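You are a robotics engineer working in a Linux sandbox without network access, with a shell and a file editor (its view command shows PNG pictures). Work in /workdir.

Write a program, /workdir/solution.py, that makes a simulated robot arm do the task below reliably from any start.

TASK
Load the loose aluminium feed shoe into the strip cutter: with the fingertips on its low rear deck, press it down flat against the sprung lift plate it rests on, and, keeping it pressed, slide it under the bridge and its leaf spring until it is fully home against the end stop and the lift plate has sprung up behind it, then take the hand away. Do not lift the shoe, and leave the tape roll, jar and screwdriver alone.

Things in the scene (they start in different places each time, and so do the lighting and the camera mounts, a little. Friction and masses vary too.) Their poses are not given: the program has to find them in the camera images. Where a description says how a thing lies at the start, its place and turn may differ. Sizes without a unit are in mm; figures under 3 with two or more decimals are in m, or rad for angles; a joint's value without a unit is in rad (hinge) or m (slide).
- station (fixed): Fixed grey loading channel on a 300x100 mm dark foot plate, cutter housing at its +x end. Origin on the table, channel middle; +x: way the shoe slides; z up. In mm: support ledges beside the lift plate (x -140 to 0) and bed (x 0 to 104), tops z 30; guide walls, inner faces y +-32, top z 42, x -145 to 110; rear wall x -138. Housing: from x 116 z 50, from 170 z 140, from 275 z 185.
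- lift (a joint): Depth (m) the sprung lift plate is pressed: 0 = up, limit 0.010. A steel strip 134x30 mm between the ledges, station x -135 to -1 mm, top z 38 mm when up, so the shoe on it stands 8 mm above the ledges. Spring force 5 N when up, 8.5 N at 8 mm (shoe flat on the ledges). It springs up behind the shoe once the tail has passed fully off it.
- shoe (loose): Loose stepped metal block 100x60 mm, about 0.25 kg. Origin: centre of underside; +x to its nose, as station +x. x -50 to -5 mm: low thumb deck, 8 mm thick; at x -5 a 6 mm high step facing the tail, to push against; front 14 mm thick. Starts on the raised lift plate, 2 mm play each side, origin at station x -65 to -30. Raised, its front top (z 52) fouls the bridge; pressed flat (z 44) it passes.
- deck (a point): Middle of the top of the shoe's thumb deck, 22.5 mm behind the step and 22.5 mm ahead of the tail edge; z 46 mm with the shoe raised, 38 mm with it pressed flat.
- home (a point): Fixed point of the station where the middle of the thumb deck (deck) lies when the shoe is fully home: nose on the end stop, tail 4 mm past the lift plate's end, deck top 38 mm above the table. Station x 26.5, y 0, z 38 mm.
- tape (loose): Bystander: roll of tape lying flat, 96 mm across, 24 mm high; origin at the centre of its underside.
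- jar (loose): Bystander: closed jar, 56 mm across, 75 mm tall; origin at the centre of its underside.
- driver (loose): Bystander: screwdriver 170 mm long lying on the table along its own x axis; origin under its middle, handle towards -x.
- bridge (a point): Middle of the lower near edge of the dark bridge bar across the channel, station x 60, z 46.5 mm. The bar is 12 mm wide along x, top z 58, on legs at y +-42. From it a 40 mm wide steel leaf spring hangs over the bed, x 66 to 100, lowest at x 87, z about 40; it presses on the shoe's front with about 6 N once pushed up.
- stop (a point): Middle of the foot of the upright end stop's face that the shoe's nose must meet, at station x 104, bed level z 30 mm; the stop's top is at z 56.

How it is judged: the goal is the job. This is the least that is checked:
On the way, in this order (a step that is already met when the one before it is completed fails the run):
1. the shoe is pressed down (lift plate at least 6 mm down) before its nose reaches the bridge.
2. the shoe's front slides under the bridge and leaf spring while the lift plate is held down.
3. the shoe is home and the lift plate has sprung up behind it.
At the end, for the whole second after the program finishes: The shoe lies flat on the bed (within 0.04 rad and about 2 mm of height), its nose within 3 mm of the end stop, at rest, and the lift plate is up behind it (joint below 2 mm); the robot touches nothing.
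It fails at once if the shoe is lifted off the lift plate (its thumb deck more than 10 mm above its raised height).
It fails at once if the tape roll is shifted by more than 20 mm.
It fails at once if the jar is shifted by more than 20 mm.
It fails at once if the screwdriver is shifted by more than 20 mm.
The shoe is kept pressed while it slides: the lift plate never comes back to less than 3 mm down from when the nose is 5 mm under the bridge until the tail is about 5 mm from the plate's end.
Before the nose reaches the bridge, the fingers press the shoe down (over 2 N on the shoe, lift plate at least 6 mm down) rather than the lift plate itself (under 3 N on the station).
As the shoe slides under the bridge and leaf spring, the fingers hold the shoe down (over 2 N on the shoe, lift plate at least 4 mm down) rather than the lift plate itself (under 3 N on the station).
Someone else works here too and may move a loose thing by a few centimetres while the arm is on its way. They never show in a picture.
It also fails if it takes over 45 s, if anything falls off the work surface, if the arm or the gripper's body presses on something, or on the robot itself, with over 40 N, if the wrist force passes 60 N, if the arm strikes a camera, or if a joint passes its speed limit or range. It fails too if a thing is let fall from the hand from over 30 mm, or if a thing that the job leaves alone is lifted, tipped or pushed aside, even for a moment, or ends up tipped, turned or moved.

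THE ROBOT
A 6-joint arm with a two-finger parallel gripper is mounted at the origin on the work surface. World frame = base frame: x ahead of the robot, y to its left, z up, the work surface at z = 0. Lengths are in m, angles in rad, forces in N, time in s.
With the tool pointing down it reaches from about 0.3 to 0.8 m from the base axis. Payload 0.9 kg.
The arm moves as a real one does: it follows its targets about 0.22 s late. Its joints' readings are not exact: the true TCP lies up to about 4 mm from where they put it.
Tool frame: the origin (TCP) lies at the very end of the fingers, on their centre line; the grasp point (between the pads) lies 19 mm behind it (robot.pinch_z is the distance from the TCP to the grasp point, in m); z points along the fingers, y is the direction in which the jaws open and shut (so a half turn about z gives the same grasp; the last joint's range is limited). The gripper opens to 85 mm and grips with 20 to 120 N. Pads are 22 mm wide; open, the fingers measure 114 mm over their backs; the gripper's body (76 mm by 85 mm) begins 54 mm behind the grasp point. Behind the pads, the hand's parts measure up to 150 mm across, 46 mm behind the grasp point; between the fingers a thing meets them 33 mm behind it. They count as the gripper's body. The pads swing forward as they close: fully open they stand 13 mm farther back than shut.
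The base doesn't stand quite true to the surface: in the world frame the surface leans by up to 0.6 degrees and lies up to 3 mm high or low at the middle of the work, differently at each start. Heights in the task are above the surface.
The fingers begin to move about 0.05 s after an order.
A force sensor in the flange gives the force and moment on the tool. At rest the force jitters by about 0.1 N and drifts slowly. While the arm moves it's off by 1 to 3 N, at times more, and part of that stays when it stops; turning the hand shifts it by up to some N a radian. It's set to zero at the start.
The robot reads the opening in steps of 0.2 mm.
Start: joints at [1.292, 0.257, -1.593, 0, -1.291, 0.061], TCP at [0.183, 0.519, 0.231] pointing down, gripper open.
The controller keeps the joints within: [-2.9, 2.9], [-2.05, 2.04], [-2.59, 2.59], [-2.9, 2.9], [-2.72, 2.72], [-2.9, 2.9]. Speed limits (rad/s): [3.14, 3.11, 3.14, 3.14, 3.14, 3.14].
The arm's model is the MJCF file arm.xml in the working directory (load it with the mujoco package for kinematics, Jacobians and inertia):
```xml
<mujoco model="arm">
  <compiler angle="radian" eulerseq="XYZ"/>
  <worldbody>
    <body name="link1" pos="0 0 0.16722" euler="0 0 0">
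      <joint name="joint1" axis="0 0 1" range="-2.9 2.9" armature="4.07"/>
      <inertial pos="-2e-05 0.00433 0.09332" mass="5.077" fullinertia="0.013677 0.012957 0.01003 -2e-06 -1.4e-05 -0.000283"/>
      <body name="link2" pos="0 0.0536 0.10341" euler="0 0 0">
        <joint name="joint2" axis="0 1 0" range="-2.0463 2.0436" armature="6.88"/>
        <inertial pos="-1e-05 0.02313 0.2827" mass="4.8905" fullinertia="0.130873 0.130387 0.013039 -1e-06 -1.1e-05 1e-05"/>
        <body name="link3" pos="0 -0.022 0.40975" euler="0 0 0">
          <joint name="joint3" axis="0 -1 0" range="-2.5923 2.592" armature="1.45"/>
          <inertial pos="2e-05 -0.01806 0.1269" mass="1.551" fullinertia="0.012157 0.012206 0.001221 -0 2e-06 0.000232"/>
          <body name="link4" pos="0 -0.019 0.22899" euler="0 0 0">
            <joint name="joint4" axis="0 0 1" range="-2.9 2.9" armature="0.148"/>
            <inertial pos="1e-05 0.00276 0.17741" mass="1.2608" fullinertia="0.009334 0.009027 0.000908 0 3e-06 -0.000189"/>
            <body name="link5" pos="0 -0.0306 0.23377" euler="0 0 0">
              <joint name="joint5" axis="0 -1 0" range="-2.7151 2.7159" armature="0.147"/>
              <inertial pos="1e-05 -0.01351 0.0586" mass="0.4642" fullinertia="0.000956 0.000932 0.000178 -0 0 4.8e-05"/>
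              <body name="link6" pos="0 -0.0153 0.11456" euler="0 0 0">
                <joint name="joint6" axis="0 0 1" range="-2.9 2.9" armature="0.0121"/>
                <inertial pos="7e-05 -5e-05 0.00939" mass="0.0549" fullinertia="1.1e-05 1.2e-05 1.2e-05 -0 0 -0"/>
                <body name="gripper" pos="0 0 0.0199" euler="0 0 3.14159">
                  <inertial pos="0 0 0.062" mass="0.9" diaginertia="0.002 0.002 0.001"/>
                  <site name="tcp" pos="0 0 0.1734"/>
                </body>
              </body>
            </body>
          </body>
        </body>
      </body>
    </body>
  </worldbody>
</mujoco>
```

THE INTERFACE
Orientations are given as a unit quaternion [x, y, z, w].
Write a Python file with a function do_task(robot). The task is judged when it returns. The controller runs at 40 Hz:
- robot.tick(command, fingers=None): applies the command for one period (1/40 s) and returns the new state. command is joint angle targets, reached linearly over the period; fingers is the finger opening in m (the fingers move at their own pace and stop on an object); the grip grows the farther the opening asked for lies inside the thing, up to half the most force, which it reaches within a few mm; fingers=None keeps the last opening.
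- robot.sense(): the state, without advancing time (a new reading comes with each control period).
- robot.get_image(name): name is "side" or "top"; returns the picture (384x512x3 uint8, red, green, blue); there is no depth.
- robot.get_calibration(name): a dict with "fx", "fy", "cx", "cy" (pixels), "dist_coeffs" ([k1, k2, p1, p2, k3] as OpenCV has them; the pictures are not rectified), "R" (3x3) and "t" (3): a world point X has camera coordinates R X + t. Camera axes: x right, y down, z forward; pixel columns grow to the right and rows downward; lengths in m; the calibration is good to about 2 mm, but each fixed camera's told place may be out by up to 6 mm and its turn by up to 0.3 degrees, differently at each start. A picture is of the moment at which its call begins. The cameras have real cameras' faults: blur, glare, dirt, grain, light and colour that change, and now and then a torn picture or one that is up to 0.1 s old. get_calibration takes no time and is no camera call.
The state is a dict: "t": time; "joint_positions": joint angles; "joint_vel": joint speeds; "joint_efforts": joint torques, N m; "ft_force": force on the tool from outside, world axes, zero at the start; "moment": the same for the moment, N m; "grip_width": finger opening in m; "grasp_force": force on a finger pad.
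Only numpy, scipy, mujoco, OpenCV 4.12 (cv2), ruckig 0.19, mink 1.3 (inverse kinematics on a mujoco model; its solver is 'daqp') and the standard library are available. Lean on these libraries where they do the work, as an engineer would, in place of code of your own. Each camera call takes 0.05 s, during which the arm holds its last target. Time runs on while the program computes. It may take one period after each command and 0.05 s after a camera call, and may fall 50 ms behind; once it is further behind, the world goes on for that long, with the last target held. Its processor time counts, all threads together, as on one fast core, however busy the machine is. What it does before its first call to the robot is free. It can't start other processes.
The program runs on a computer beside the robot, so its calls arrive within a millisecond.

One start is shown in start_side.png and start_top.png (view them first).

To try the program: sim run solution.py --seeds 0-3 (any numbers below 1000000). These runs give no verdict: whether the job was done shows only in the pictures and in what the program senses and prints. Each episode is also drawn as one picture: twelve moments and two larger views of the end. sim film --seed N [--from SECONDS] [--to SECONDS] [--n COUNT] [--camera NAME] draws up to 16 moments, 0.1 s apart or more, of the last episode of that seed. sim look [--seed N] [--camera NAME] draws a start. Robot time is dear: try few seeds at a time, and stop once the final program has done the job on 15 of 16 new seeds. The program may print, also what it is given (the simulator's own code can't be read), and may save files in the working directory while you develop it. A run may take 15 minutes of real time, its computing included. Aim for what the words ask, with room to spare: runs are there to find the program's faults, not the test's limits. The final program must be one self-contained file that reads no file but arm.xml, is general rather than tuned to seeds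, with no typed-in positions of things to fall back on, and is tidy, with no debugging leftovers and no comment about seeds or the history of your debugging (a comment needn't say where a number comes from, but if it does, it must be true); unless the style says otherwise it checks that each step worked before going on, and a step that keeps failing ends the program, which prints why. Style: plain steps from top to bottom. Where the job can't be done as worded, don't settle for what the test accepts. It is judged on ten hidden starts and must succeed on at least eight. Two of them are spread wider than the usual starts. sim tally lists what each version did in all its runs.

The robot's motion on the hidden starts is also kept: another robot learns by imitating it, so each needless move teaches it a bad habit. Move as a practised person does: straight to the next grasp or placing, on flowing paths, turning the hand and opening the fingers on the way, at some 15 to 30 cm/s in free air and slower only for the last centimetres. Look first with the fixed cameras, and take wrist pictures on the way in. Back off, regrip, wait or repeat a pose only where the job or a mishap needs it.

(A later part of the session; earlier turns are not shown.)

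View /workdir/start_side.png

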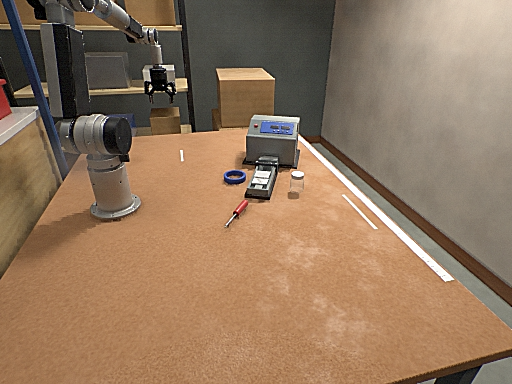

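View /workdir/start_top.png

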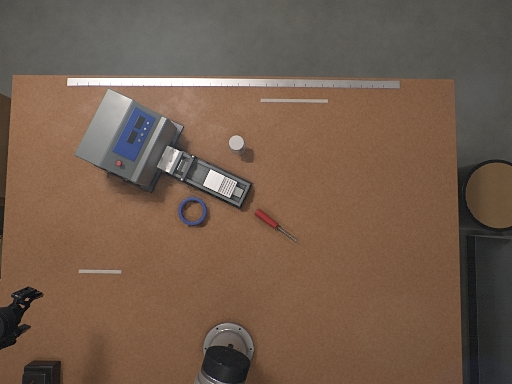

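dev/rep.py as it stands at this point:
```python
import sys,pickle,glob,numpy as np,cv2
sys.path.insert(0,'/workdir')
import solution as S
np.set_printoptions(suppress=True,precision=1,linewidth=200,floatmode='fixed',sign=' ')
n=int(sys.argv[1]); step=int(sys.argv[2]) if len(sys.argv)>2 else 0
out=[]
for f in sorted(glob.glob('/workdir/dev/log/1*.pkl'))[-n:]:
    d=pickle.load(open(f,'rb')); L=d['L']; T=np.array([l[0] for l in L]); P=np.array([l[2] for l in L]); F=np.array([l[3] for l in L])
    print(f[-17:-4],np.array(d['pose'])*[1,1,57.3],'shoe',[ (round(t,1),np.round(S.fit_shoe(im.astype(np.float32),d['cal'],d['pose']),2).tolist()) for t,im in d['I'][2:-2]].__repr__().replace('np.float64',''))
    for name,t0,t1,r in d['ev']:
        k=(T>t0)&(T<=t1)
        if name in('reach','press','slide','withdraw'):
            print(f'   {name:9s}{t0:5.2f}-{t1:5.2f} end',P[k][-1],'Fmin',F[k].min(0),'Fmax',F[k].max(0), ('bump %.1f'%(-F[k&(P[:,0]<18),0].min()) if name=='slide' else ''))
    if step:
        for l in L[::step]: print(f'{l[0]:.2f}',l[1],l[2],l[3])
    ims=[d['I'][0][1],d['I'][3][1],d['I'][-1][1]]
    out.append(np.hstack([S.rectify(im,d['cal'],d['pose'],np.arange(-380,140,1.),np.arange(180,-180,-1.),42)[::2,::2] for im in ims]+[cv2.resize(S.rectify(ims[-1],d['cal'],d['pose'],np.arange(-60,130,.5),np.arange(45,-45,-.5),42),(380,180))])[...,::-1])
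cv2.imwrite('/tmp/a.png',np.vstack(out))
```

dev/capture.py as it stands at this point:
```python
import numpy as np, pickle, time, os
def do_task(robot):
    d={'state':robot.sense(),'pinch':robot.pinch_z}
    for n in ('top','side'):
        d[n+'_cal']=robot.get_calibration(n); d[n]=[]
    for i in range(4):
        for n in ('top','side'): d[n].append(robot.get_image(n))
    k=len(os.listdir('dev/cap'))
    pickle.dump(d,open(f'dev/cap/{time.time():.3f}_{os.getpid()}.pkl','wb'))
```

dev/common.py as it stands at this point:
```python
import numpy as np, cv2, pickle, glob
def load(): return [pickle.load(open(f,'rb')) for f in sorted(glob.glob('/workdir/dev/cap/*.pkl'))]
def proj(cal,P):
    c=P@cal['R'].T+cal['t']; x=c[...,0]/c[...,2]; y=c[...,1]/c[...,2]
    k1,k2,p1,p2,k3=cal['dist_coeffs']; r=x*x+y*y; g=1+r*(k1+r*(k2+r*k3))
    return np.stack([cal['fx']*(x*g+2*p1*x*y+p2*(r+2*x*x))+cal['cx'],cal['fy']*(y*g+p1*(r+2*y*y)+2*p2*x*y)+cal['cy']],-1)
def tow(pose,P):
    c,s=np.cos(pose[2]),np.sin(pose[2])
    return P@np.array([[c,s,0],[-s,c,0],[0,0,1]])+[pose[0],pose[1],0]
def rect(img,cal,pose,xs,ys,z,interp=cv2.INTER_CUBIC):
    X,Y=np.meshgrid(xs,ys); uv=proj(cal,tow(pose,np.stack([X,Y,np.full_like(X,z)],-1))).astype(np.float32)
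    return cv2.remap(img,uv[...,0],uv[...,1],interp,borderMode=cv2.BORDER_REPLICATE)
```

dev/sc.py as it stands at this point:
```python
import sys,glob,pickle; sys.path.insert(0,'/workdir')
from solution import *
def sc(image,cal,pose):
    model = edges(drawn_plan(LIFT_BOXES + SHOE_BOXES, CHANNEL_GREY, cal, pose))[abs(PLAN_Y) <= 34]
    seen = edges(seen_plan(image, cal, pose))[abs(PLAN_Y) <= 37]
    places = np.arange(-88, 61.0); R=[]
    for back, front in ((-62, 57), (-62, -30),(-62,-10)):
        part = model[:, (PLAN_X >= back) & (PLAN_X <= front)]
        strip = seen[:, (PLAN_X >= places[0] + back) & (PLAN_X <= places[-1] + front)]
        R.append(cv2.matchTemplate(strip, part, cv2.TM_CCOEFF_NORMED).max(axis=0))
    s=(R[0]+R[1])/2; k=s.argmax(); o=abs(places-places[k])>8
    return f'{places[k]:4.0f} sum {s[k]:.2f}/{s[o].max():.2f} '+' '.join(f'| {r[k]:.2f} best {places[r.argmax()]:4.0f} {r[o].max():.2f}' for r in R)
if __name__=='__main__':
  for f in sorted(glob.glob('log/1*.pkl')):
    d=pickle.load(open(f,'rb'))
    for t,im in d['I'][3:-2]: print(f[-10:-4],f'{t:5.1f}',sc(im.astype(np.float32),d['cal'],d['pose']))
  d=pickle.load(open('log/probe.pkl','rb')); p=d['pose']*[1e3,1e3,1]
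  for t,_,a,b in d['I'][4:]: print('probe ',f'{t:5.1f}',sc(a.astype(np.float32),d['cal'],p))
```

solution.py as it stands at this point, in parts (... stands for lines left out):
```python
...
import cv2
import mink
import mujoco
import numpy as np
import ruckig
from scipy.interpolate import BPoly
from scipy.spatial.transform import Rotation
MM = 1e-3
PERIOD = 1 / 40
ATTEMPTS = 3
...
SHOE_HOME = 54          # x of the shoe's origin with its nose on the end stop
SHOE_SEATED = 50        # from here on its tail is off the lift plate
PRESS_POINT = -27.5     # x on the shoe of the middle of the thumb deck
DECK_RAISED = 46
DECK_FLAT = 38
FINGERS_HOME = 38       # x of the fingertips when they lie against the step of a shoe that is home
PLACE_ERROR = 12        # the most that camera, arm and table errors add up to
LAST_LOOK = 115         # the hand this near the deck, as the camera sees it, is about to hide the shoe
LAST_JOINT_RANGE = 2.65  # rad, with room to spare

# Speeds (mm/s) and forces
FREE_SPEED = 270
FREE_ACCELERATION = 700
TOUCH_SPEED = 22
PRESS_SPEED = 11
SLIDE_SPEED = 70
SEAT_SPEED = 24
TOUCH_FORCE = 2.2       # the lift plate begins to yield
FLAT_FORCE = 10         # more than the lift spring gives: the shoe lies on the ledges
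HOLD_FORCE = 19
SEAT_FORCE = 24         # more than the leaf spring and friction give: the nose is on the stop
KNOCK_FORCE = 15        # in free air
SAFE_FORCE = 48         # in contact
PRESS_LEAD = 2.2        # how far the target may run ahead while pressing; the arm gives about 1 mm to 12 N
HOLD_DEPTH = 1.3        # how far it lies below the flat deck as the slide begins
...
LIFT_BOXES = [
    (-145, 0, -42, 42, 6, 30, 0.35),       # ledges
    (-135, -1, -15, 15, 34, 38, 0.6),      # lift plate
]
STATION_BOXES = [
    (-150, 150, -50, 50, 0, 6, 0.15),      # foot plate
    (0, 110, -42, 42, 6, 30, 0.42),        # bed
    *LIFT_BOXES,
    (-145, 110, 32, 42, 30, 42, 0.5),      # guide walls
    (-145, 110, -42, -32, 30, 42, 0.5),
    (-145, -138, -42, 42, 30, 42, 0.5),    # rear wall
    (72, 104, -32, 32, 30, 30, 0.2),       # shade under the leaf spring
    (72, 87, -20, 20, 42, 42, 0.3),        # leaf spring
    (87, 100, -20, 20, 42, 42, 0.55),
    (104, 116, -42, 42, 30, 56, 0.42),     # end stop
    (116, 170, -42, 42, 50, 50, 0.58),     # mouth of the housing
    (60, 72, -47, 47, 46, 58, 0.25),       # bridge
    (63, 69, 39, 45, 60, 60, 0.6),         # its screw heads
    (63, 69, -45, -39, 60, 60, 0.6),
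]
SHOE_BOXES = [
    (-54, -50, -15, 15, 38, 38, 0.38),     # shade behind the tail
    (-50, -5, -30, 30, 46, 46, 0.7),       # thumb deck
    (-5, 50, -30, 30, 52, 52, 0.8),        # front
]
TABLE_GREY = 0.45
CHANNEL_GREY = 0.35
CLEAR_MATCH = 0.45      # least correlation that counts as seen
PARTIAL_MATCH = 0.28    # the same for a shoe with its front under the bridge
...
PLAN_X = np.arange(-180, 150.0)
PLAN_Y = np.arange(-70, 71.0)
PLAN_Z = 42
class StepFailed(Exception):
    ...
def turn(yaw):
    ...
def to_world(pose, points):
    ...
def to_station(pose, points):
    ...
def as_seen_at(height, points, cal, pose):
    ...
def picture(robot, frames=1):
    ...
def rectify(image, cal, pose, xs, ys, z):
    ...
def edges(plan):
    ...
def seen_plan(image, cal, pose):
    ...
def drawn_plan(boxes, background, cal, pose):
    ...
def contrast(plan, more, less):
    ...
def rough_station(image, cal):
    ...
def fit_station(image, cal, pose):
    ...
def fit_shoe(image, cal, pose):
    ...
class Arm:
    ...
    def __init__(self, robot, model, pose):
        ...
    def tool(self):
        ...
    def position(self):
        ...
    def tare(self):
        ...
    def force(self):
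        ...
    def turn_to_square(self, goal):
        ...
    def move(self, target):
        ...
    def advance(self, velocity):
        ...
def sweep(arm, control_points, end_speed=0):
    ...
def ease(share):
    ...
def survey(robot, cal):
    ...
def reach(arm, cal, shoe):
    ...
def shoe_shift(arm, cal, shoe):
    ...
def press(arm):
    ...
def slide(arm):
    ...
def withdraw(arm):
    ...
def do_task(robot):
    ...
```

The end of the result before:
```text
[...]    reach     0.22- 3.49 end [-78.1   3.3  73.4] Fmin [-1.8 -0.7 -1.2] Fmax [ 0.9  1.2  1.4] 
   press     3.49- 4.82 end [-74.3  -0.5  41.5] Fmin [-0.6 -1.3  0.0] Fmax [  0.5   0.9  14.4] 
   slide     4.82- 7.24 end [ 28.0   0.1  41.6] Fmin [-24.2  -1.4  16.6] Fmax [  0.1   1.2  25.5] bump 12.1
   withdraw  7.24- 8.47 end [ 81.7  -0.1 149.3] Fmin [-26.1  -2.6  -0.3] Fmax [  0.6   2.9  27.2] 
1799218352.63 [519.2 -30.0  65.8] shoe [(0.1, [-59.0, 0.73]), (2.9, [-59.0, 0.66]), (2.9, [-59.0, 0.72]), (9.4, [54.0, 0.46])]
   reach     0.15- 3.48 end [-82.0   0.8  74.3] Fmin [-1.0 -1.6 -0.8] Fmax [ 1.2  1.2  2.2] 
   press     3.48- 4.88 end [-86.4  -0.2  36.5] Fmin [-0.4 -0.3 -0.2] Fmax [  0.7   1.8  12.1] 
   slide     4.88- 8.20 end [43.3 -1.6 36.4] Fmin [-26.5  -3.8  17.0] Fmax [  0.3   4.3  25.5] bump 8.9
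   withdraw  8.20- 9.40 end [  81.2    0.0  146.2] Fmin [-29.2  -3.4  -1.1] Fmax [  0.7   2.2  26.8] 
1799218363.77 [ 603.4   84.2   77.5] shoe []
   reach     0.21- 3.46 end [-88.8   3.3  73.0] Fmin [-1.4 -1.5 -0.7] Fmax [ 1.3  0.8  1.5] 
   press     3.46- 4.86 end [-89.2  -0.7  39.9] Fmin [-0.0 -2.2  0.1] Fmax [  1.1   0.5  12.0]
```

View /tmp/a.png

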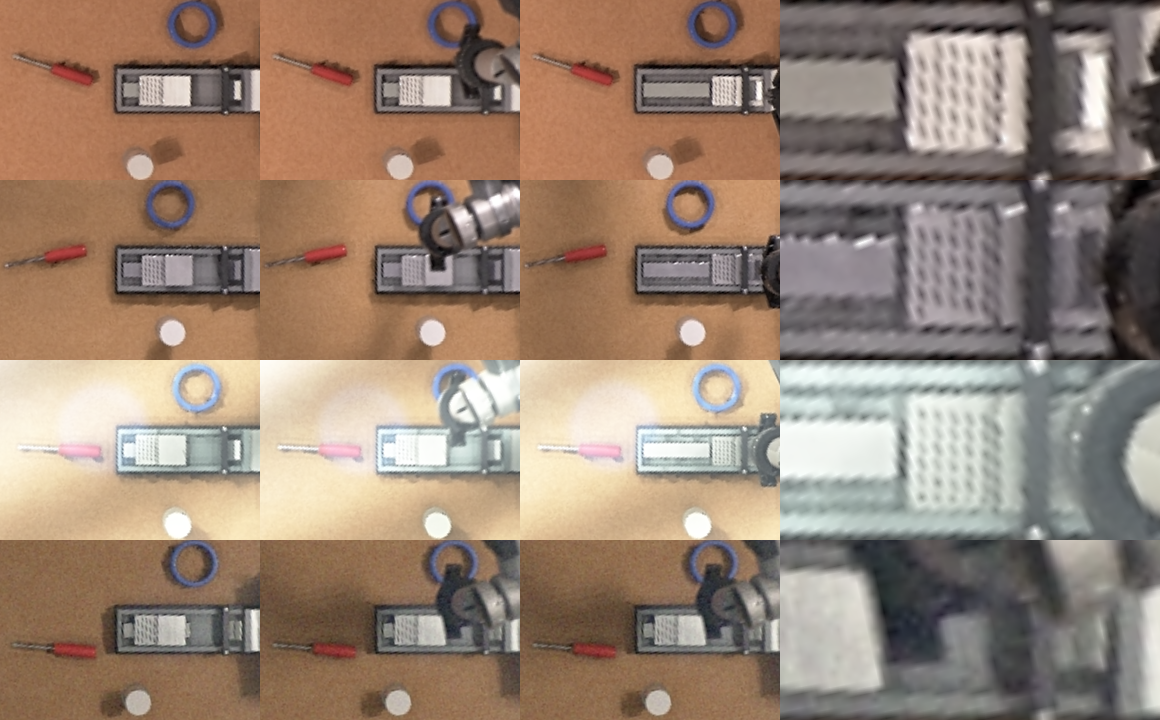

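```bash
cd /workdir; sed -i 's/^LAST_LOOK = 115/LAST_LOOK = 125/' solution.py; sed -i 's/_n\b/_calls/g' dev/inj2.py; cat solution.py dev/inj2.py dev/wrap_tail.py > dev/short.py; sim run dev/short.py --seeds 13; python dev/rep.py 1 2>&1 | cut -c1-250; sim film --seed 13 --from 6 --to 14 --n 16 --camera side
```

```text
seed 13: ran (14.91 s, 0.06 s of it while the program computed)
  peaks (forces smoothed over 0.04 s; joint_speed as a share of its limit): {'wrist_N': 33.63, 'joint_speed': 0.2}
  printed:
    Backing off: the shoe stuck on the way.
    The shoe is 27 mm short of home.
    The shoe is home: seen at x = 54 mm, home is 54 mm.
    log 1799218399.98
seed 13 drawn, picture: /workdir/pics/film_39_13.png
1 run
1799218399.98 [ 603.4   84.2   77.5] shoe [(0.1, [-62.0, 0.75]), (2.9, [-61.0, 0.76]), (8.0, [27.0, 0.65]), (8.0, [27.0, 0.64]), (8.1, [27.0, 0.65]), (8.7, [27.0, 0.67]), (13.5, [54.0, 0.68])]
   reach     0.21- 3.46 end [-88.8   3.2  73.0] Fmin [-1.4 -1.5 -0.7] Fmax [ 1.3  0.8  1.4] 
   press     3.46- 4.91 end [-89.3  -0.7  39.9] Fmin [-0.0 -2.4  0.1] Fmax [  1.1   0.5  12.4] 
   withdraw  6.68- 7.96 end [ 80.0  -0.2 148.1] Fmin [-10.6  -1.2  -0.7] Fmax [  5.3   3.5  24.6] 
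   reach     8.11- 9.23 end [ 0.5 -0.9 74.2] Fmin [-1.0 -0.8 -0.2] Fmax [ 1.7  1.4  1.5] 
   press     9.23-10.71 end [-0.5 -0.4 40.0] Fmin [-1.7 -0.4 -0.5] Fmax [  0.8   1.2  11.9] 
   slide    10.71-12.23 end [29.3 -2.9 40.0] Fmin [-24.0  -2.2  13.6] Fmax [-1.7  3.8 24.2] bump 11.0
   withdraw 12.23-13.46 end [ 81.7  -0.5 149.8] Fmin [-24.7  -2.0  -1.4] Fmax [  1.1   2.4  28.0] 
picture: /workdir/pics/part_0_13.png
```

View /workdir/pics/film_39_13.png

```bash
cd /workdir; cat solution.py
```

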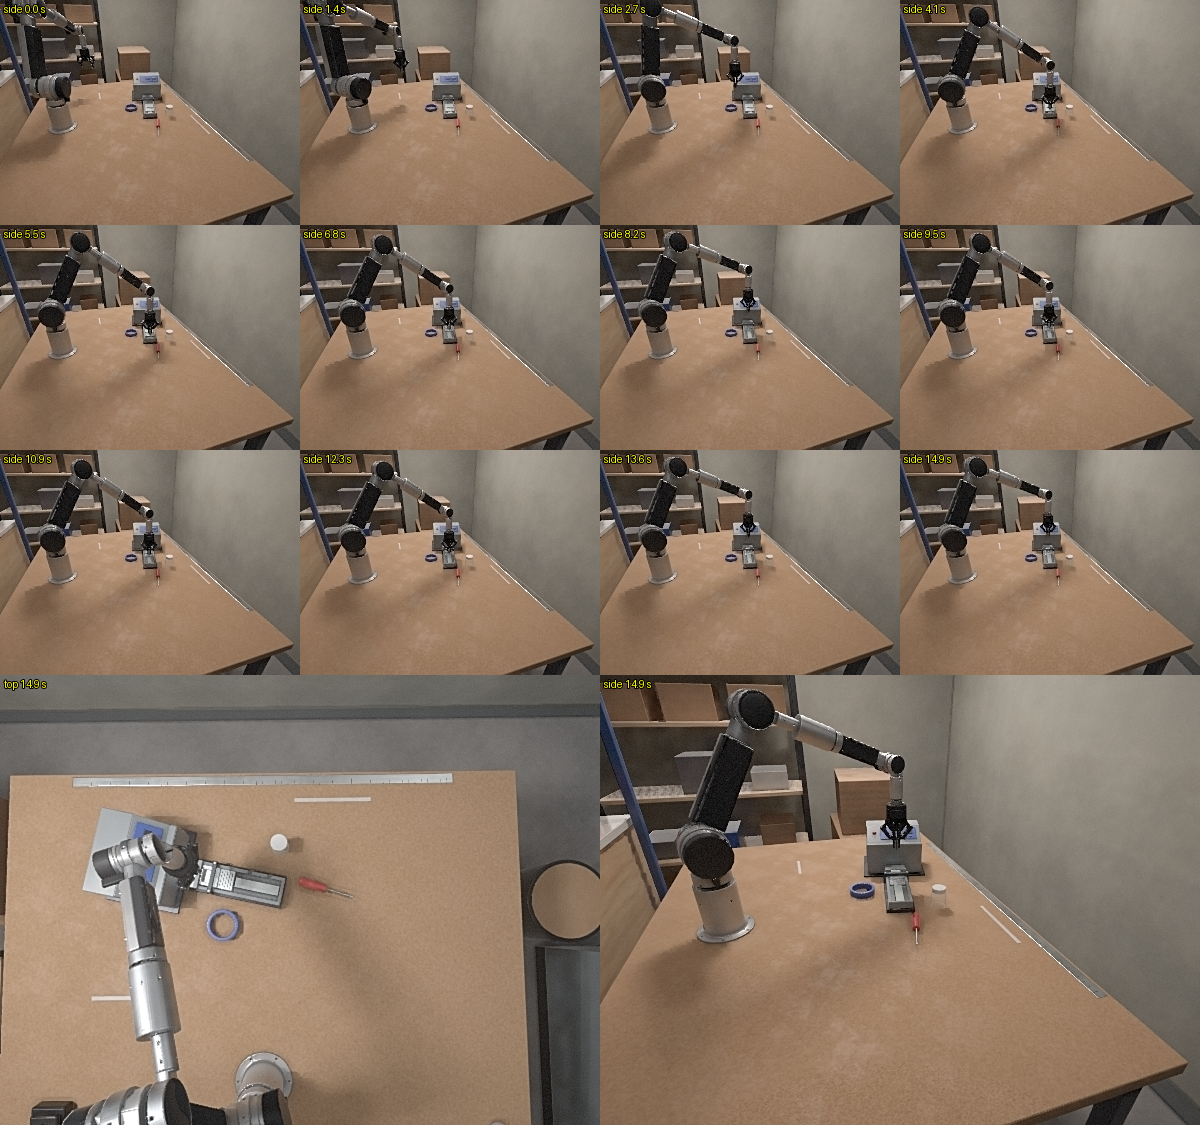

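```text
"""Load the feed shoe into the strip cutter: look, reach, press, slide home, withdraw, check.

Lengths are in mm and forces in N, in the station's frame, unless a comment says otherwise.
A station pose is (x, y, yaw) in the world frame.
"""
import cv2
import mink
import mujoco
import numpy as np
import ruckig
from scipy.interpolate import BPoly
from scipy.spatial.transform import Rotation

MM = 1e-3
PERIOD = 1 / 40
ATTEMPTS = 3

# The job
SHOE_HOME = 54          # x of the shoe's origin with its nose on the end stop
SHOE_SEATED = 50        # from here on its tail is off the lift plate
PRESS_POINT = -27.5     # x on the shoe of the middle of the thumb deck
DECK_RAISED = 46
DECK_FLAT = 38
FINGERS_HOME = 38       # x of the fingertips when they lie against the step of a shoe that is home
PLACE_ERROR = 12        # the most that camera, arm and table errors add up to
LAST_LOOK = 125         # the hand this near the deck, as the camera sees it, is about to hide the shoe
LAST_JOINT_RANGE = 2.65  # rad, with room to spare

# Speeds (mm/s) and forces
FREE_SPEED = 270
FREE_ACCELERATION = 700
TOUCH_SPEED = 22
PRESS_SPEED = 11
SLIDE_SPEED = 70
SEAT_SPEED = 24
TOUCH_FORCE = 2.2       # the lift plate begins to yield
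FLAT_FORCE = 10         # more than the lift spring gives: the shoe lies on the ledges
HOLD_FORCE = 19
SEAT_FORCE = 24         # more than the leaf spring and friction give: the nose is on the stop
KNOCK_FORCE = 15        # in free air
SAFE_FORCE = 48         # in contact
PRESS_LEAD = 2.2        # how far the target may run ahead while pressing; the arm gives about 1 mm to 12 N
HOLD_DEPTH = 1.3        # how far it lies below the flat deck as the slide begins

# What the top camera sees, in painting order: x from, x to, y from, y to, z from, z to, grey of the top.
LIFT_BOXES = [
    (-145, 0, -42, 42, 6, 30, 0.35),       # ledges
    (-135, -1, -15, 15, 34, 38, 0.6),      # lift plate
]
STATION_BOXES = [
    (-150, 150, -50, 50, 0, 6, 0.15),      # foot plate
    (0, 110, -42, 42, 6, 30, 0.42),        # bed
    *LIFT_BOXES,
    (-145, 110, 32, 42, 30, 42, 0.5),      # guide walls
    (-145, 110, -42, -32, 30, 42, 0.5),
    (-145, -138, -42, 42, 30, 42, 0.5),    # rear wall
    (72, 104, -32, 32, 30, 30, 0.2),       # shade under the leaf spring
    (72, 87, -20, 20, 42, 42, 0.3),        # leaf spring
    (87, 100, -20, 20, 42, 42, 0.55),
    (104, 116, -42, 42, 30, 56, 0.42),     # end stop
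    (116, 170, -42, 42, 50, 50, 0.58),     # mouth of the housing
    (60, 72, -47, 47, 46, 58, 0.25),       # bridge
    (63, 69, 39, 45, 60, 60, 0.6),         # its screw heads
    (63, 69, -45, -39, 60, 60, 0.6),
]
SHOE_BOXES = [
    (-54, -50, -15, 15, 38, 38, 0.38),     # shade behind the tail
    (-50, -5, -30, 30, 46, 46, 0.7),       # thumb deck
    (-5, 50, -30, 30, 52, 52, 0.8),        # front
]
TABLE_GREY = 0.45
CHANNEL_GREY = 0.35
CLEAR_MATCH = 0.45      # least correlation that counts as seen
PARTIAL_MATCH = 0.28    # the same for a shoe with its front under the bridge

# A plan is a view of the channel from above, 1 mm to the pixel, true to scale at the top of the walls.
PLAN_X = np.arange(-180, 150.0)
PLAN_Y = np.arange(-70, 71.0)
PLAN_Z = 42


class StepFailed(Exception):
    """A step did not have its intended effect; the message says why."""


# ---------------------------------------------------------------- frames

def turn(yaw):
    return Rotation.from_euler("z", yaw).as_matrix()


def to_world(pose, points):
    return np.asarray(points) @ turn(pose[2]).T + [pose[0], pose[1], 0]


def to_station(pose, points):
    return (np.asarray(points) - [pose[0], pose[1], 0]) @ turn(pose[2])


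def as_seen_at(height, points, cal, pose):
    """Where the camera's rays through points in the station's frame meet a level plane."""
    eye = to_station(pose, -cal["R"].T @ cal["t"] / MM)
    return eye[:2] + (points[:, :2] - eye[:2]) * (eye[2] - height) / (eye[2] - points[:, 2:])


# ---------------------------------------------------------------- seeing

def picture(robot, frames=1):
    """A top picture; the median of several frames is free of tears and has less grain."""
    return np.median([robot.get_image("top") for _ in range(frames)], axis=0).astype(np.float32)


def rectify(image, cal, pose, xs, ys, z):
    """Resample a picture on the level grid xs by ys at height z in the frame of a pose."""
    lens = np.array([[cal["fx"], 0, cal["cx"]], [0, cal["fy"], cal["cy"]], [0, 0, 1]])
    grid = to_world(pose, [[xs[0], ys[0], z], [xs[1], ys[0], z], [xs[0], ys[1], z]])
    corner, right, down = MM * grid @ cal["R"].T + cal["t"]
    to_grid = np.linalg.inv(np.column_stack([right - corner, down - corner, corner]))
    u, v = cv2.initUndistortRectifyMap(lens, cal["dist_coeffs"], None, to_grid, (len(xs), len(ys)), cv2.CV_32FC1)
    return cv2.remap(image, u, v, cv2.INTER_LINEAR, borderMode=cv2.BORDER_REPLICATE)


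def edges(plan):
    """Band-pass a plan, so that neither grain nor uneven light counts."""
    return cv2.GaussianBlur(plan, (0, 0), 1.5) - cv2.GaussianBlur(plan, (0, 0), 8)


def seen_plan(image, cal, pose):
    return rectify(np.log(cv2.cvtColor(image, cv2.COLOR_RGB2GRAY) + 20), cal, pose, PLAN_X, PLAN_Y, PLAN_Z)


def drawn_plan(boxes, background, cal, pose):
    """The plan that the camera would give of these boxes."""
    plan = np.full((len(PLAN_Y), len(PLAN_X)), background, np.float32)
    for x0, x1, y0, y1, z0, z1, grey in boxes:
        corners = np.array([(x, y, z) for z in (z0, z1) for x, y in ((x0, y0), (x1, y0), (x1, y1), (x0, y1))])
        pixels = np.round(16 * (as_seen_at(PLAN_Z, corners, cal, pose) - [PLAN_X[0], PLAN_Y[0]])).astype(np.int32)
        cv2.fillConvexPoly(plan, cv2.convexHull(pixels), grey / 2, shift=4)
        cv2.fillConvexPoly(plan, pixels[4:], grey, shift=4)
    return plan


def contrast(plan, more, less):
    """At each place on a plan, the mean under one mask less the mean under another."""
    return cv2.matchTemplate(plan, np.float32(more / more.sum() - less / less.sum()), cv2.TM_CCORR)


def rough_station(image, cal):
    """Search the whole table for the station: a grey channel on a warm ground, a blue panel on a grey housing."""
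    smooth = cv2.GaussianBlur(image, (0, 0), 1.5)
    warmth = (smooth[..., 0] - smooth[..., 2]) / (smooth.sum(axis=2) + 30)
    xs, ys, near = np.arange(-200, 1300, 12.0), np.arange(-950, 950, 12.0), np.arange(-33, 34) * 12.0
    low, high = np.abs(rectify(warmth, cal, (0, 0, 0), xs, ys, 30)), rectify(warmth, cal, (0, 0, 0), xs, ys, 162)
    dx, dy = np.meshgrid(near, near)
    found = []
    for yaw in np.radians(np.arange(0, 360, 6)):
        x, y = dx * np.cos(yaw) + dy * np.sin(yaw), dy * np.cos(yaw) - dx * np.sin(yaw)
        channel = (x > -150) & (x < 130) & (abs(y) < 48)
        ground = (x > -180) & (x < 130) & (abs(y) < 80) & ~channel
        panel = (x > 198) & (x < 272) & (y > -95) & (y < 55)
        housing = (x > 170) & (x < 370) & (abs(y) < 110) & ~panel
        score = contrast(low, ground, channel) + 0.5 * contrast(high, housing, panel)
        _, best, _, (col, row) = cv2.minMaxLoc(score)
        found.append((best, xs[col] - near[0], ys[row] - near[0], yaw))
    return max(found)[1:]


def fit_station(image, cal, pose):
    """Refine a station pose by matching the drawn channel. Returns the pose and the match (1 at best)."""
    for swings, cols, rows in ((np.linspace(-10.5, 10.5, 15), 26, 16), (np.linspace(-1, 1, 9), 6, 6)):
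        model = edges(drawn_plan(STATION_BOXES, TABLE_GREY, cal, pose))
        model[np.ix_(abs(PLAN_Y) < 36, (PLAN_X > -120) & (PLAN_X < 30))] = 0   # the shoe lies somewhere in here
        found = []
        for yaw in pose[2] + np.radians(swings):
            trial = (pose[0], pose[1], yaw)
            seen = edges(seen_plan(image, cal, trial))
            score = cv2.matchTemplate(seen, model[rows:-rows, cols:-cols], cv2.TM_CCOEFF_NORMED)
            _, best, _, (col, row) = cv2.minMaxLoc(score)
            found.append((best, *to_world(trial, [col - cols, row - rows, 0])[:2], yaw))
        match, *pose = max(found)
    return pose, match


def fit_shoe(image, cal, pose):
    """The x of the shoe in the channel, and the match (1 at best).

    The whole shoe and its tail are matched separately, as the bridge or the hand may hide its front.
    """
    model = edges(drawn_plan(LIFT_BOXES + SHOE_BOXES, CHANNEL_GREY, cal, pose))[abs(PLAN_Y) <= 34]
    seen = edges(seen_plan(image, cal, pose))[abs(PLAN_Y) <= 37]
    places = np.arange(-88, 61.0)
    score = 0
    for back, front in ((-62, 57), (-62, -30)):
        part = model[:, (PLAN_X >= back) & (PLAN_X <= front)]
        strip = seen[:, (PLAN_X >= places[0] + back) & (PLAN_X <= places[-1] + front)]
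        score = score + cv2.matchTemplate(strip, part, cv2.TM_CCOEFF_NORMED).max(axis=0) / 2
    return places[score.argmax()], score.max()


# ---------------------------------------------------------------- moving

class Arm:
    """Steers the shut fingertips, pointing down, in the station's frame."""

    def __init__(self, robot, model, pose):
        self.robot, self.pose = robot, pose
        self.state = robot.sense()
        self.measured = mink.Configuration(model, self.state["joint_positions"])
        self.planned = mink.Configuration(model, self.state["joint_positions"])
        self.task = mink.FrameTask("tcp", "site", position_cost=1.0, orientation_cost=0.3)
        self.target = self.position()
        self.heading = self.tool().rotation().compute_yaw_radians() - pose[2]
        self.recent_forces = [self.state["ft_force"]]
        self.tare()

    def tool(self):
        self.measured.update(self.state["joint_positions"])
        return self.measured.get_transform_frame_to_world("tcp", "site")

    def position(self):
        return to_station(self.pose, self.tool().translation() / MM)

    def tare(self):
        self.force_zero = np.mean(self.recent_forces, axis=0)

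    def force(self):
        return (np.mean(self.recent_forces[-2:], axis=0) - self.force_zero) @ turn(self.pose[2])

    def turn_to_square(self, goal):
        """The least turn that sets the jaws across the channel at a goal and keeps the last joint in range."""
        here, there = to_world(self.pose, [self.target, goal])
        last_joint = self.planned.q[5] + np.arctan2(there[1], there[0]) - np.arctan2(here[1], here[0])
        turns = [halves * np.pi - self.heading for halves in range(-3, 4)]
        return min((angle for angle in turns if abs(last_joint - angle) < LAST_JOINT_RANGE), key=abs)

    def move(self, target):
        """Command one period."""
        self.target = np.array(target, float)
        down = mink.SO3.from_rpy_radians(np.pi, 0, self.pose[2] + self.heading)
        self.task.set_target(mink.SE3.from_rotation_and_translation(down, MM * to_world(self.pose, target)))
        for _ in range(2):
            velocity = mink.solve_ik(self.planned, [self.task], PERIOD, "daqp", damping=1e-8)
            self.planned.integrate_inplace(velocity, PERIOD)
        self.state = self.robot.tick(self.planned.q, fingers=0.0)
        self.recent_forces = self.recent_forces[-7:] + [self.state["ft_force"]]

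    def advance(self, velocity):
        """Move at a velocity for one period, unless something is in the way."""
        if np.linalg.norm(self.force()) > SAFE_FORCE:
            raise StepFailed("the force on the hand grew too large")
        self.move(self.target + PERIOD * np.array(velocity))


def sweep(arm, control_points, end_speed=0):
    """Yield, period by period, the point due on a Bezier curve and the share of the curve covered."""
    points = BPoly(np.array(control_points, float)[:, None], [0, 1])(np.linspace(0, 1, 400))
    lengths = np.r_[0, np.cumsum(np.linalg.norm(np.diff(points, axis=0), axis=1))]
    request, timing = ruckig.InputParameter(1), ruckig.Trajectory(1)
    request.target_position, request.target_velocity = [lengths[-1]], [end_speed]
    request.max_velocity, request.max_acceleration = [FREE_SPEED], [FREE_ACCELERATION]
    request.max_jerk = [5 * FREE_ACCELERATION]
    ruckig.Ruckig(1).calculate(request, timing)
    start, time = arm.robot.sense()["t"], 0
    while time < timing.duration:
        time = min(arm.robot.sense()["t"] + PERIOD - start, timing.duration)
        covered = timing.at_time(time)[0][0]
        yield np.array([np.interp(covered, lengths, axis) for axis in points.T]), covered / lengths[-1]


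def ease(share):
    share = np.clip(share, 0, 1)
    return share * share * (3 - 2 * share)


# ---------------------------------------------------------------- the steps

def survey(robot, cal):
    """Find the station and the shoe."""
    for _ in range(ATTEMPTS):
        image = picture(robot, frames=3)
        pose, station_match = fit_station(image, cal, rough_station(image, cal))
        shoe, shoe_match = fit_shoe(image, cal, pose)
        if min(station_match, shoe_match) > CLEAR_MATCH:
            return pose, shoe
    raise StepFailed("the station and its shoe do not show in the top camera")


def reach(arm, cal, shoe):
    """Arc over the housing and down to just above the deck, turning the jaws across the channel.

    Just before the hand hides the shoe, look whether it has been moved, and bend the path to it.
    """
    hover = np.array([shoe + PRESS_POINT, 0, DECK_RAISED + PLACE_ERROR])
    path = [arm.target, [*hover[:2], arm.target[2] + 20], hover]
    heading, hand_turn = arm.heading, arm.turn_to_square(hover)
    shift, looked_at = 0, None
    for point, share in sweep(arm, path, TOUCH_SPEED):
        if looked_at is not None:
            point[0] += shift * ease((share - looked_at) / (1 - looked_at))
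        arm.heading = heading + hand_turn * ease(share / 0.8)
        arm.move(point)
        if np.linalg.norm(arm.force()) > KNOCK_FORCE:
            raise StepFailed("the hand met something on its way")
        hand_and_wrist = as_seen_at(DECK_RAISED, arm.position() + [[0, 0, 100], [0, 0, 330]], cal, arm.pose)
        if looked_at is None and np.linalg.norm(hand_and_wrist - hover[:2], axis=1).min() < LAST_LOOK:
            looked_at, shift = share, shoe_shift(arm, cal, shoe)


def shoe_shift(arm, cal, shoe):
    """How far the shoe has been moved along the channel; a move counts once two pictures agree on it."""
    first, first_match = fit_shoe(picture(arm.robot), cal, arm.pose)
    if abs(first - shoe) <= 3:
        return 0
    second, second_match = fit_shoe(picture(arm.robot), cal, arm.pose)
    agreed = abs(second - first) <= 3 and min(first_match, second_match) > CLEAR_MATCH
    return second - shoe if agreed else 0


def press(arm):
    """Come down on the deck and press the shoe flat on the ledges."""
    arm.tare()
    while arm.force()[2] < FLAT_FORCE:
        if arm.position()[2] < DECK_FLAT - PLACE_ERROR:
            raise StepFailed("the fingertips found nothing to press")
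        if arm.force()[2] < TOUCH_FORCE:
            arm.advance([0, 0, -TOUCH_SPEED])
        else:
            lead = arm.position()[2] - arm.target[2]
            arm.advance([0, 0, -np.clip((PRESS_LEAD - lead) / PERIOD, 0, PRESS_SPEED)])
    if arm.position()[2] > DECK_FLAT + PLACE_ERROR:
        raise StepFailed("the shoe would not go down")
    arm.target[2] = arm.position()[2] - HOLD_DEPTH


def slide(arm):
    """Slide the shoe along at a steady downward force until it stops against the end stop."""
    speed = 0
    while -arm.force()[0] < SEAT_FORCE:
        x, down = arm.position()[0], arm.force()[2]
        if x > FINGERS_HOME + PLACE_ERROR:
            raise StepFailed("the shoe did not meet the end stop")
        if down < FLAT_FORCE - 4:
            raise StepFailed("the fingertips lost their hold on the deck")
        wanted = np.interp(arm.target[0], [0, 25], [SLIDE_SPEED, SEAT_SPEED])
        speed = min(wanted, speed + 200 * PERIOD)
        arm.advance([speed, 0, 0.25 * (down - HOLD_FORCE)])
    if arm.position()[0] < FINGERS_HOME - 2.5 * PLACE_ERROR:
        raise StepFailed("the shoe stuck on the way")


def withdraw(arm):
    """Take the load off, rise clear of the step and the bridge, and leave the deck in the camera's view."""
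    here = arm.position()
    top = max(150, here[2] + 60)
    path = [here, here + [-12, 0, 40], [*here[:2], top - 25], [85, 0, top]]
    for point, _ in sweep(arm, path):
        arm.move(point)
    for _ in range(4):   # the arm trails its target
        arm.move(arm.target)


def do_task(robot):
    model = mujoco.MjModel.from_xml_path("arm.xml")
    cal = robot.get_calibration("top")
    try:
        pose, shoe = survey(robot, cal)
    except StepFailed as reason:
        print(f"Stopped: {reason}.")
        return
    arm = Arm(robot, model, pose)

    for _ in range(ATTEMPTS):
        try:
            reach(arm, cal, shoe)
            press(arm)
            slide(arm)
        except StepFailed as reason:
            print(f"Backing off: {reason}.")
        withdraw(arm)

        shoe, match = fit_shoe(picture(robot, frames=3), cal, pose)
        if match < PARTIAL_MATCH:
            print("Stopped: the shoe does not show in the top camera, so its place could not be checked.")
            return
        if shoe >= SHOE_SEATED:
            print(f"The shoe is home: seen at x = {shoe:.0f} mm, home is {SHOE_HOME} mm.")
            return
        print(f"The shoe is {SHOE_HOME - shoe:.0f} mm short of home.")
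    print(f"Stopped: the shoe is not home after {ATTEMPTS} attempts.")
```

```bash
cd /workdir; python - <<'E'
s=open('solution.py').read()
def rep(a,b):
    global s
    assert s.count(a)==1,a
    s=s.replace(a,b)
rep("SHOE_SEATED = 50        # from here on its tail is off the lift plate","SHOE_SEATED = 51        # the least that counts as home; its tail is off the lift plate by then")
rep("FINGERS_HOME = 38       # x of the fingertips when they lie against the step of a shoe that is home\n",
    "DECK_HOME = 26.5        # x of the middle of the deck of a shoe that is home\nSTEP_HOME = 38          # x of the fingertips when they lie against that shoe's step\n")
rep("# the most that camera, arm and table errors add up to","# allowance for the errors of camera, arm and table together")
rep("the median of several frames is free of tears and has less grain","the median of three frames drops a torn one and has less grain")
rep("    for swings, cols, rows in ((np.linspace(-10.5, 10.5, 15), 26, 16), (np.linspace(-1, 1, 9), 6, 6)):",
    "    passes = ((np.linspace(-10.5, 10.5, 15), 26, 16), (np.linspace(-1, 1, 9), 6, 6))   # degrees, x and y searched\n    for swings, cols, rows in passes:")
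rep("SEAT_SPEED = 24\n","SEAT_SPEED = 24\nSLIDE_ACCELERATION = 200\n")
rep("KNOCK_FORCE = 15 ","HOLD_GAIN = 0.25        # mm/s of height correction to each N of error in the hold\nKNOCK_FORCE = 15 ")
a=s.index('def slide('); b=s.index('def withdraw(')
s=s[:a]+'''def slide(arm):
    """Slide the shoe along, only while it is held flat, until it stops against the end stop."""
    speed = 0
    while -arm.force()[0] < SEAT_FORCE:
        x, _, z = arm.position()
        if x > STEP_HOME + PLACE_ERROR:
            raise StepFailed("the shoe did not meet the end stop")
        if z < DECK_FLAT - PLACE_ERROR:
            raise StepFailed("the fingertips came off the deck")
        hold = arm.force()[2]
        wanted = np.interp(arm.target[0], [0, DECK_HOME], [SLIDE_SPEED, SEAT_SPEED]) if hold >= FLAT_FORCE else 0
        speed = min(wanted, speed + SLIDE_ACCELERATION * PERIOD)
        arm.advance([speed, 0, HOLD_GAIN * (hold - HOLD_FORCE)])
    if arm.position()[0] < DECK_HOME - PLACE_ERROR:
        raise StepFailed("the shoe stuck on the way")


'''+s[b:]
open('solution.py','w').write(s)
E
awk 'length>120' solution.py; sim run solution.py --seeds 1000-1007
```

```text
seed 1000: ran (1.91 s, 0.16 s of it while the program computed)
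  peaks (forces smoothed over 0.04 s; joint_speed as a share of its limit): {'wrist_N': 0.06, 'joint_speed': 0.0}
  printed:
    Stopped: the station and its shoe do not show in the top camera.
seed 1001: ran (11.96 s, 0.06 s of it while the program computed)
  peaks (forces smoothed over 0.04 s; joint_speed as a share of its limit): {'wrist_N': 29.54, 'joint_speed': 0.29}
  printed:
    The shoe is home: seen at x = 55 mm, home is 54 mm.
seed 1002: ran (11.32 s, 0.09 s of it while the program computed)
  peaks (forces smoothed over 0.04 s; joint_speed as a share of its limit): {'wrist_N': 31.52, 'joint_speed': 0.26}
  printed:
    The shoe is home: seen at x = 55 mm, home is 54 mm.
seed 1003: ran (10.62 s)
  peaks (forces smoothed over 0.04 s; joint_speed as a share of its limit): {'wrist_N': 31.62, 'joint_speed': 0.28}
  printed:
    The shoe is home: seen at x = 55 mm, home is 54 mm.
seed 1004: ran (11.28 s, 0.08 s of it while the program computed)
  peaks (forces smoothed over 0.04 s; joint_speed as a share of its limit): {'wrist_N': 33.62, 'joint_speed': 0.27}
  printed:
    The shoe is home: seen at x = 55 mm, home is 54 mm.
seed 1005: ran (10.56 s, 0.08 s of it while the program computed)
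  peaks (forces smoothed over 0.04 s; joint_speed as a share of its limit): {'wrist_N': 33.59, 'joint_speed': 0.27}
  printed:
    The shoe is home: seen at x = 54 mm, home is 54 mm.
seed 1006: ran (10.16 s, 0.06 s of it while the program computed)
  peaks (forces smoothed over 0.04 s; joint_speed as a share of its limit): {'wrist_N': 32.87, 'joint_speed': 0.2}
  printed:
    The shoe is home: seen at x = 54 mm, home is 54 mm.
seed 1007: ran (31.13 s, 0.13 s of it while the program computed)
  peaks (forces smoothed over 0.04 s; joint_speed as a share of its limit): {'wrist_N': 39.46, 'joint_speed': 0.2}
  printed:
    Backing off: the shoe did not meet the end stop.
    The shoe is 137 mm short of home.
    Backing off: the shoe stuck on the way.
    The shoe is 137 mm short of home.
    Backing off: the shoe stuck on the way.
    The shoe is 137 mm short of home.
    Stopped: the shoe is not home after 3 attempts.
seed 1001 drawn, picture: /workdir/pics/film_47_1001.png
seed 1002 drawn, picture: /workdir/pics/film_47_1002.png
seed 1003 drawn, picture: /workdir/pics/film_47_1003.png
seed 1004 drawn, picture: /workdir/pics/film_47_1004.png
seed 1005 drawn, picture: /workdir/pics/film_47_1005.png
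seed 1006 drawn, picture: /workdir/pics/film_47_1006.png
seed 1007 drawn, picture: /workdir/pics/film_47_1007.png
8 run
```

```bash
cd /workdir; sim run dev/capture.py --seeds 1000 | head -1; sim run dev/capture.py --seeds 1007 | head -1; cd dev; cat > dbg.py <<'E'
import sys; sys.path.insert(0,'/workdir')
from solution import *
from common import load
import sc
o=[]
for d in load()[-2:]:
    cal=d['top_cal']; img=np.median(d['top'][:3],axis=0).astype(np.float32); r=rough_station(img,cal); q,m=fit_station(img,cal,r); print(r,q,m,sc.sc(img,cal,q))
    a=cv2.resize(img,None,fx=1.5,fy=1.5,interpolation=cv2.INTER_CUBIC); b=cv2.resize(rectify(img,cal,q,PLAN_X,PLAN_Y,42),(768,328))
    o.append(np.vstack([a,b]))
cv2.imwrite('/tmp/a.png',np.hstack(o)[...,::-1].clip(0,255).astype(np.uint8))
E
python dbg.py
```

View /tmp/a.png

View /workdir/pics/film_47_1007.png

```text
seed 1000: ran (1.7 s)
seed 1007: ran (1.7 s)
(np.float64(784.0), np.float64(418.0), np.float64(4.39822971502571)) [np.float64(774.5523329611071), np.float64(438.6404324590243), np.float64(4.280419990516093)] 0.07324568927288055    9 sum 0.20/0.18 | 0.19 best    9 0.13 | 0.21 best   -9 0.30 | 0.19 best    9 0.18
(np.float64(544.0), np.float64(-2.0), np.float64(1.4660765716752369)) [np.float64(553.2617385095461), np.float64(-13.799160977831864), np.float64(1.3002702927357757)] 0.5859153866767883  -31 sum 0.75/0.47 | 0.71 best  -32 0.32 | 0.79 best  -31 0.71 | 0.74 best  -32 0.74
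```

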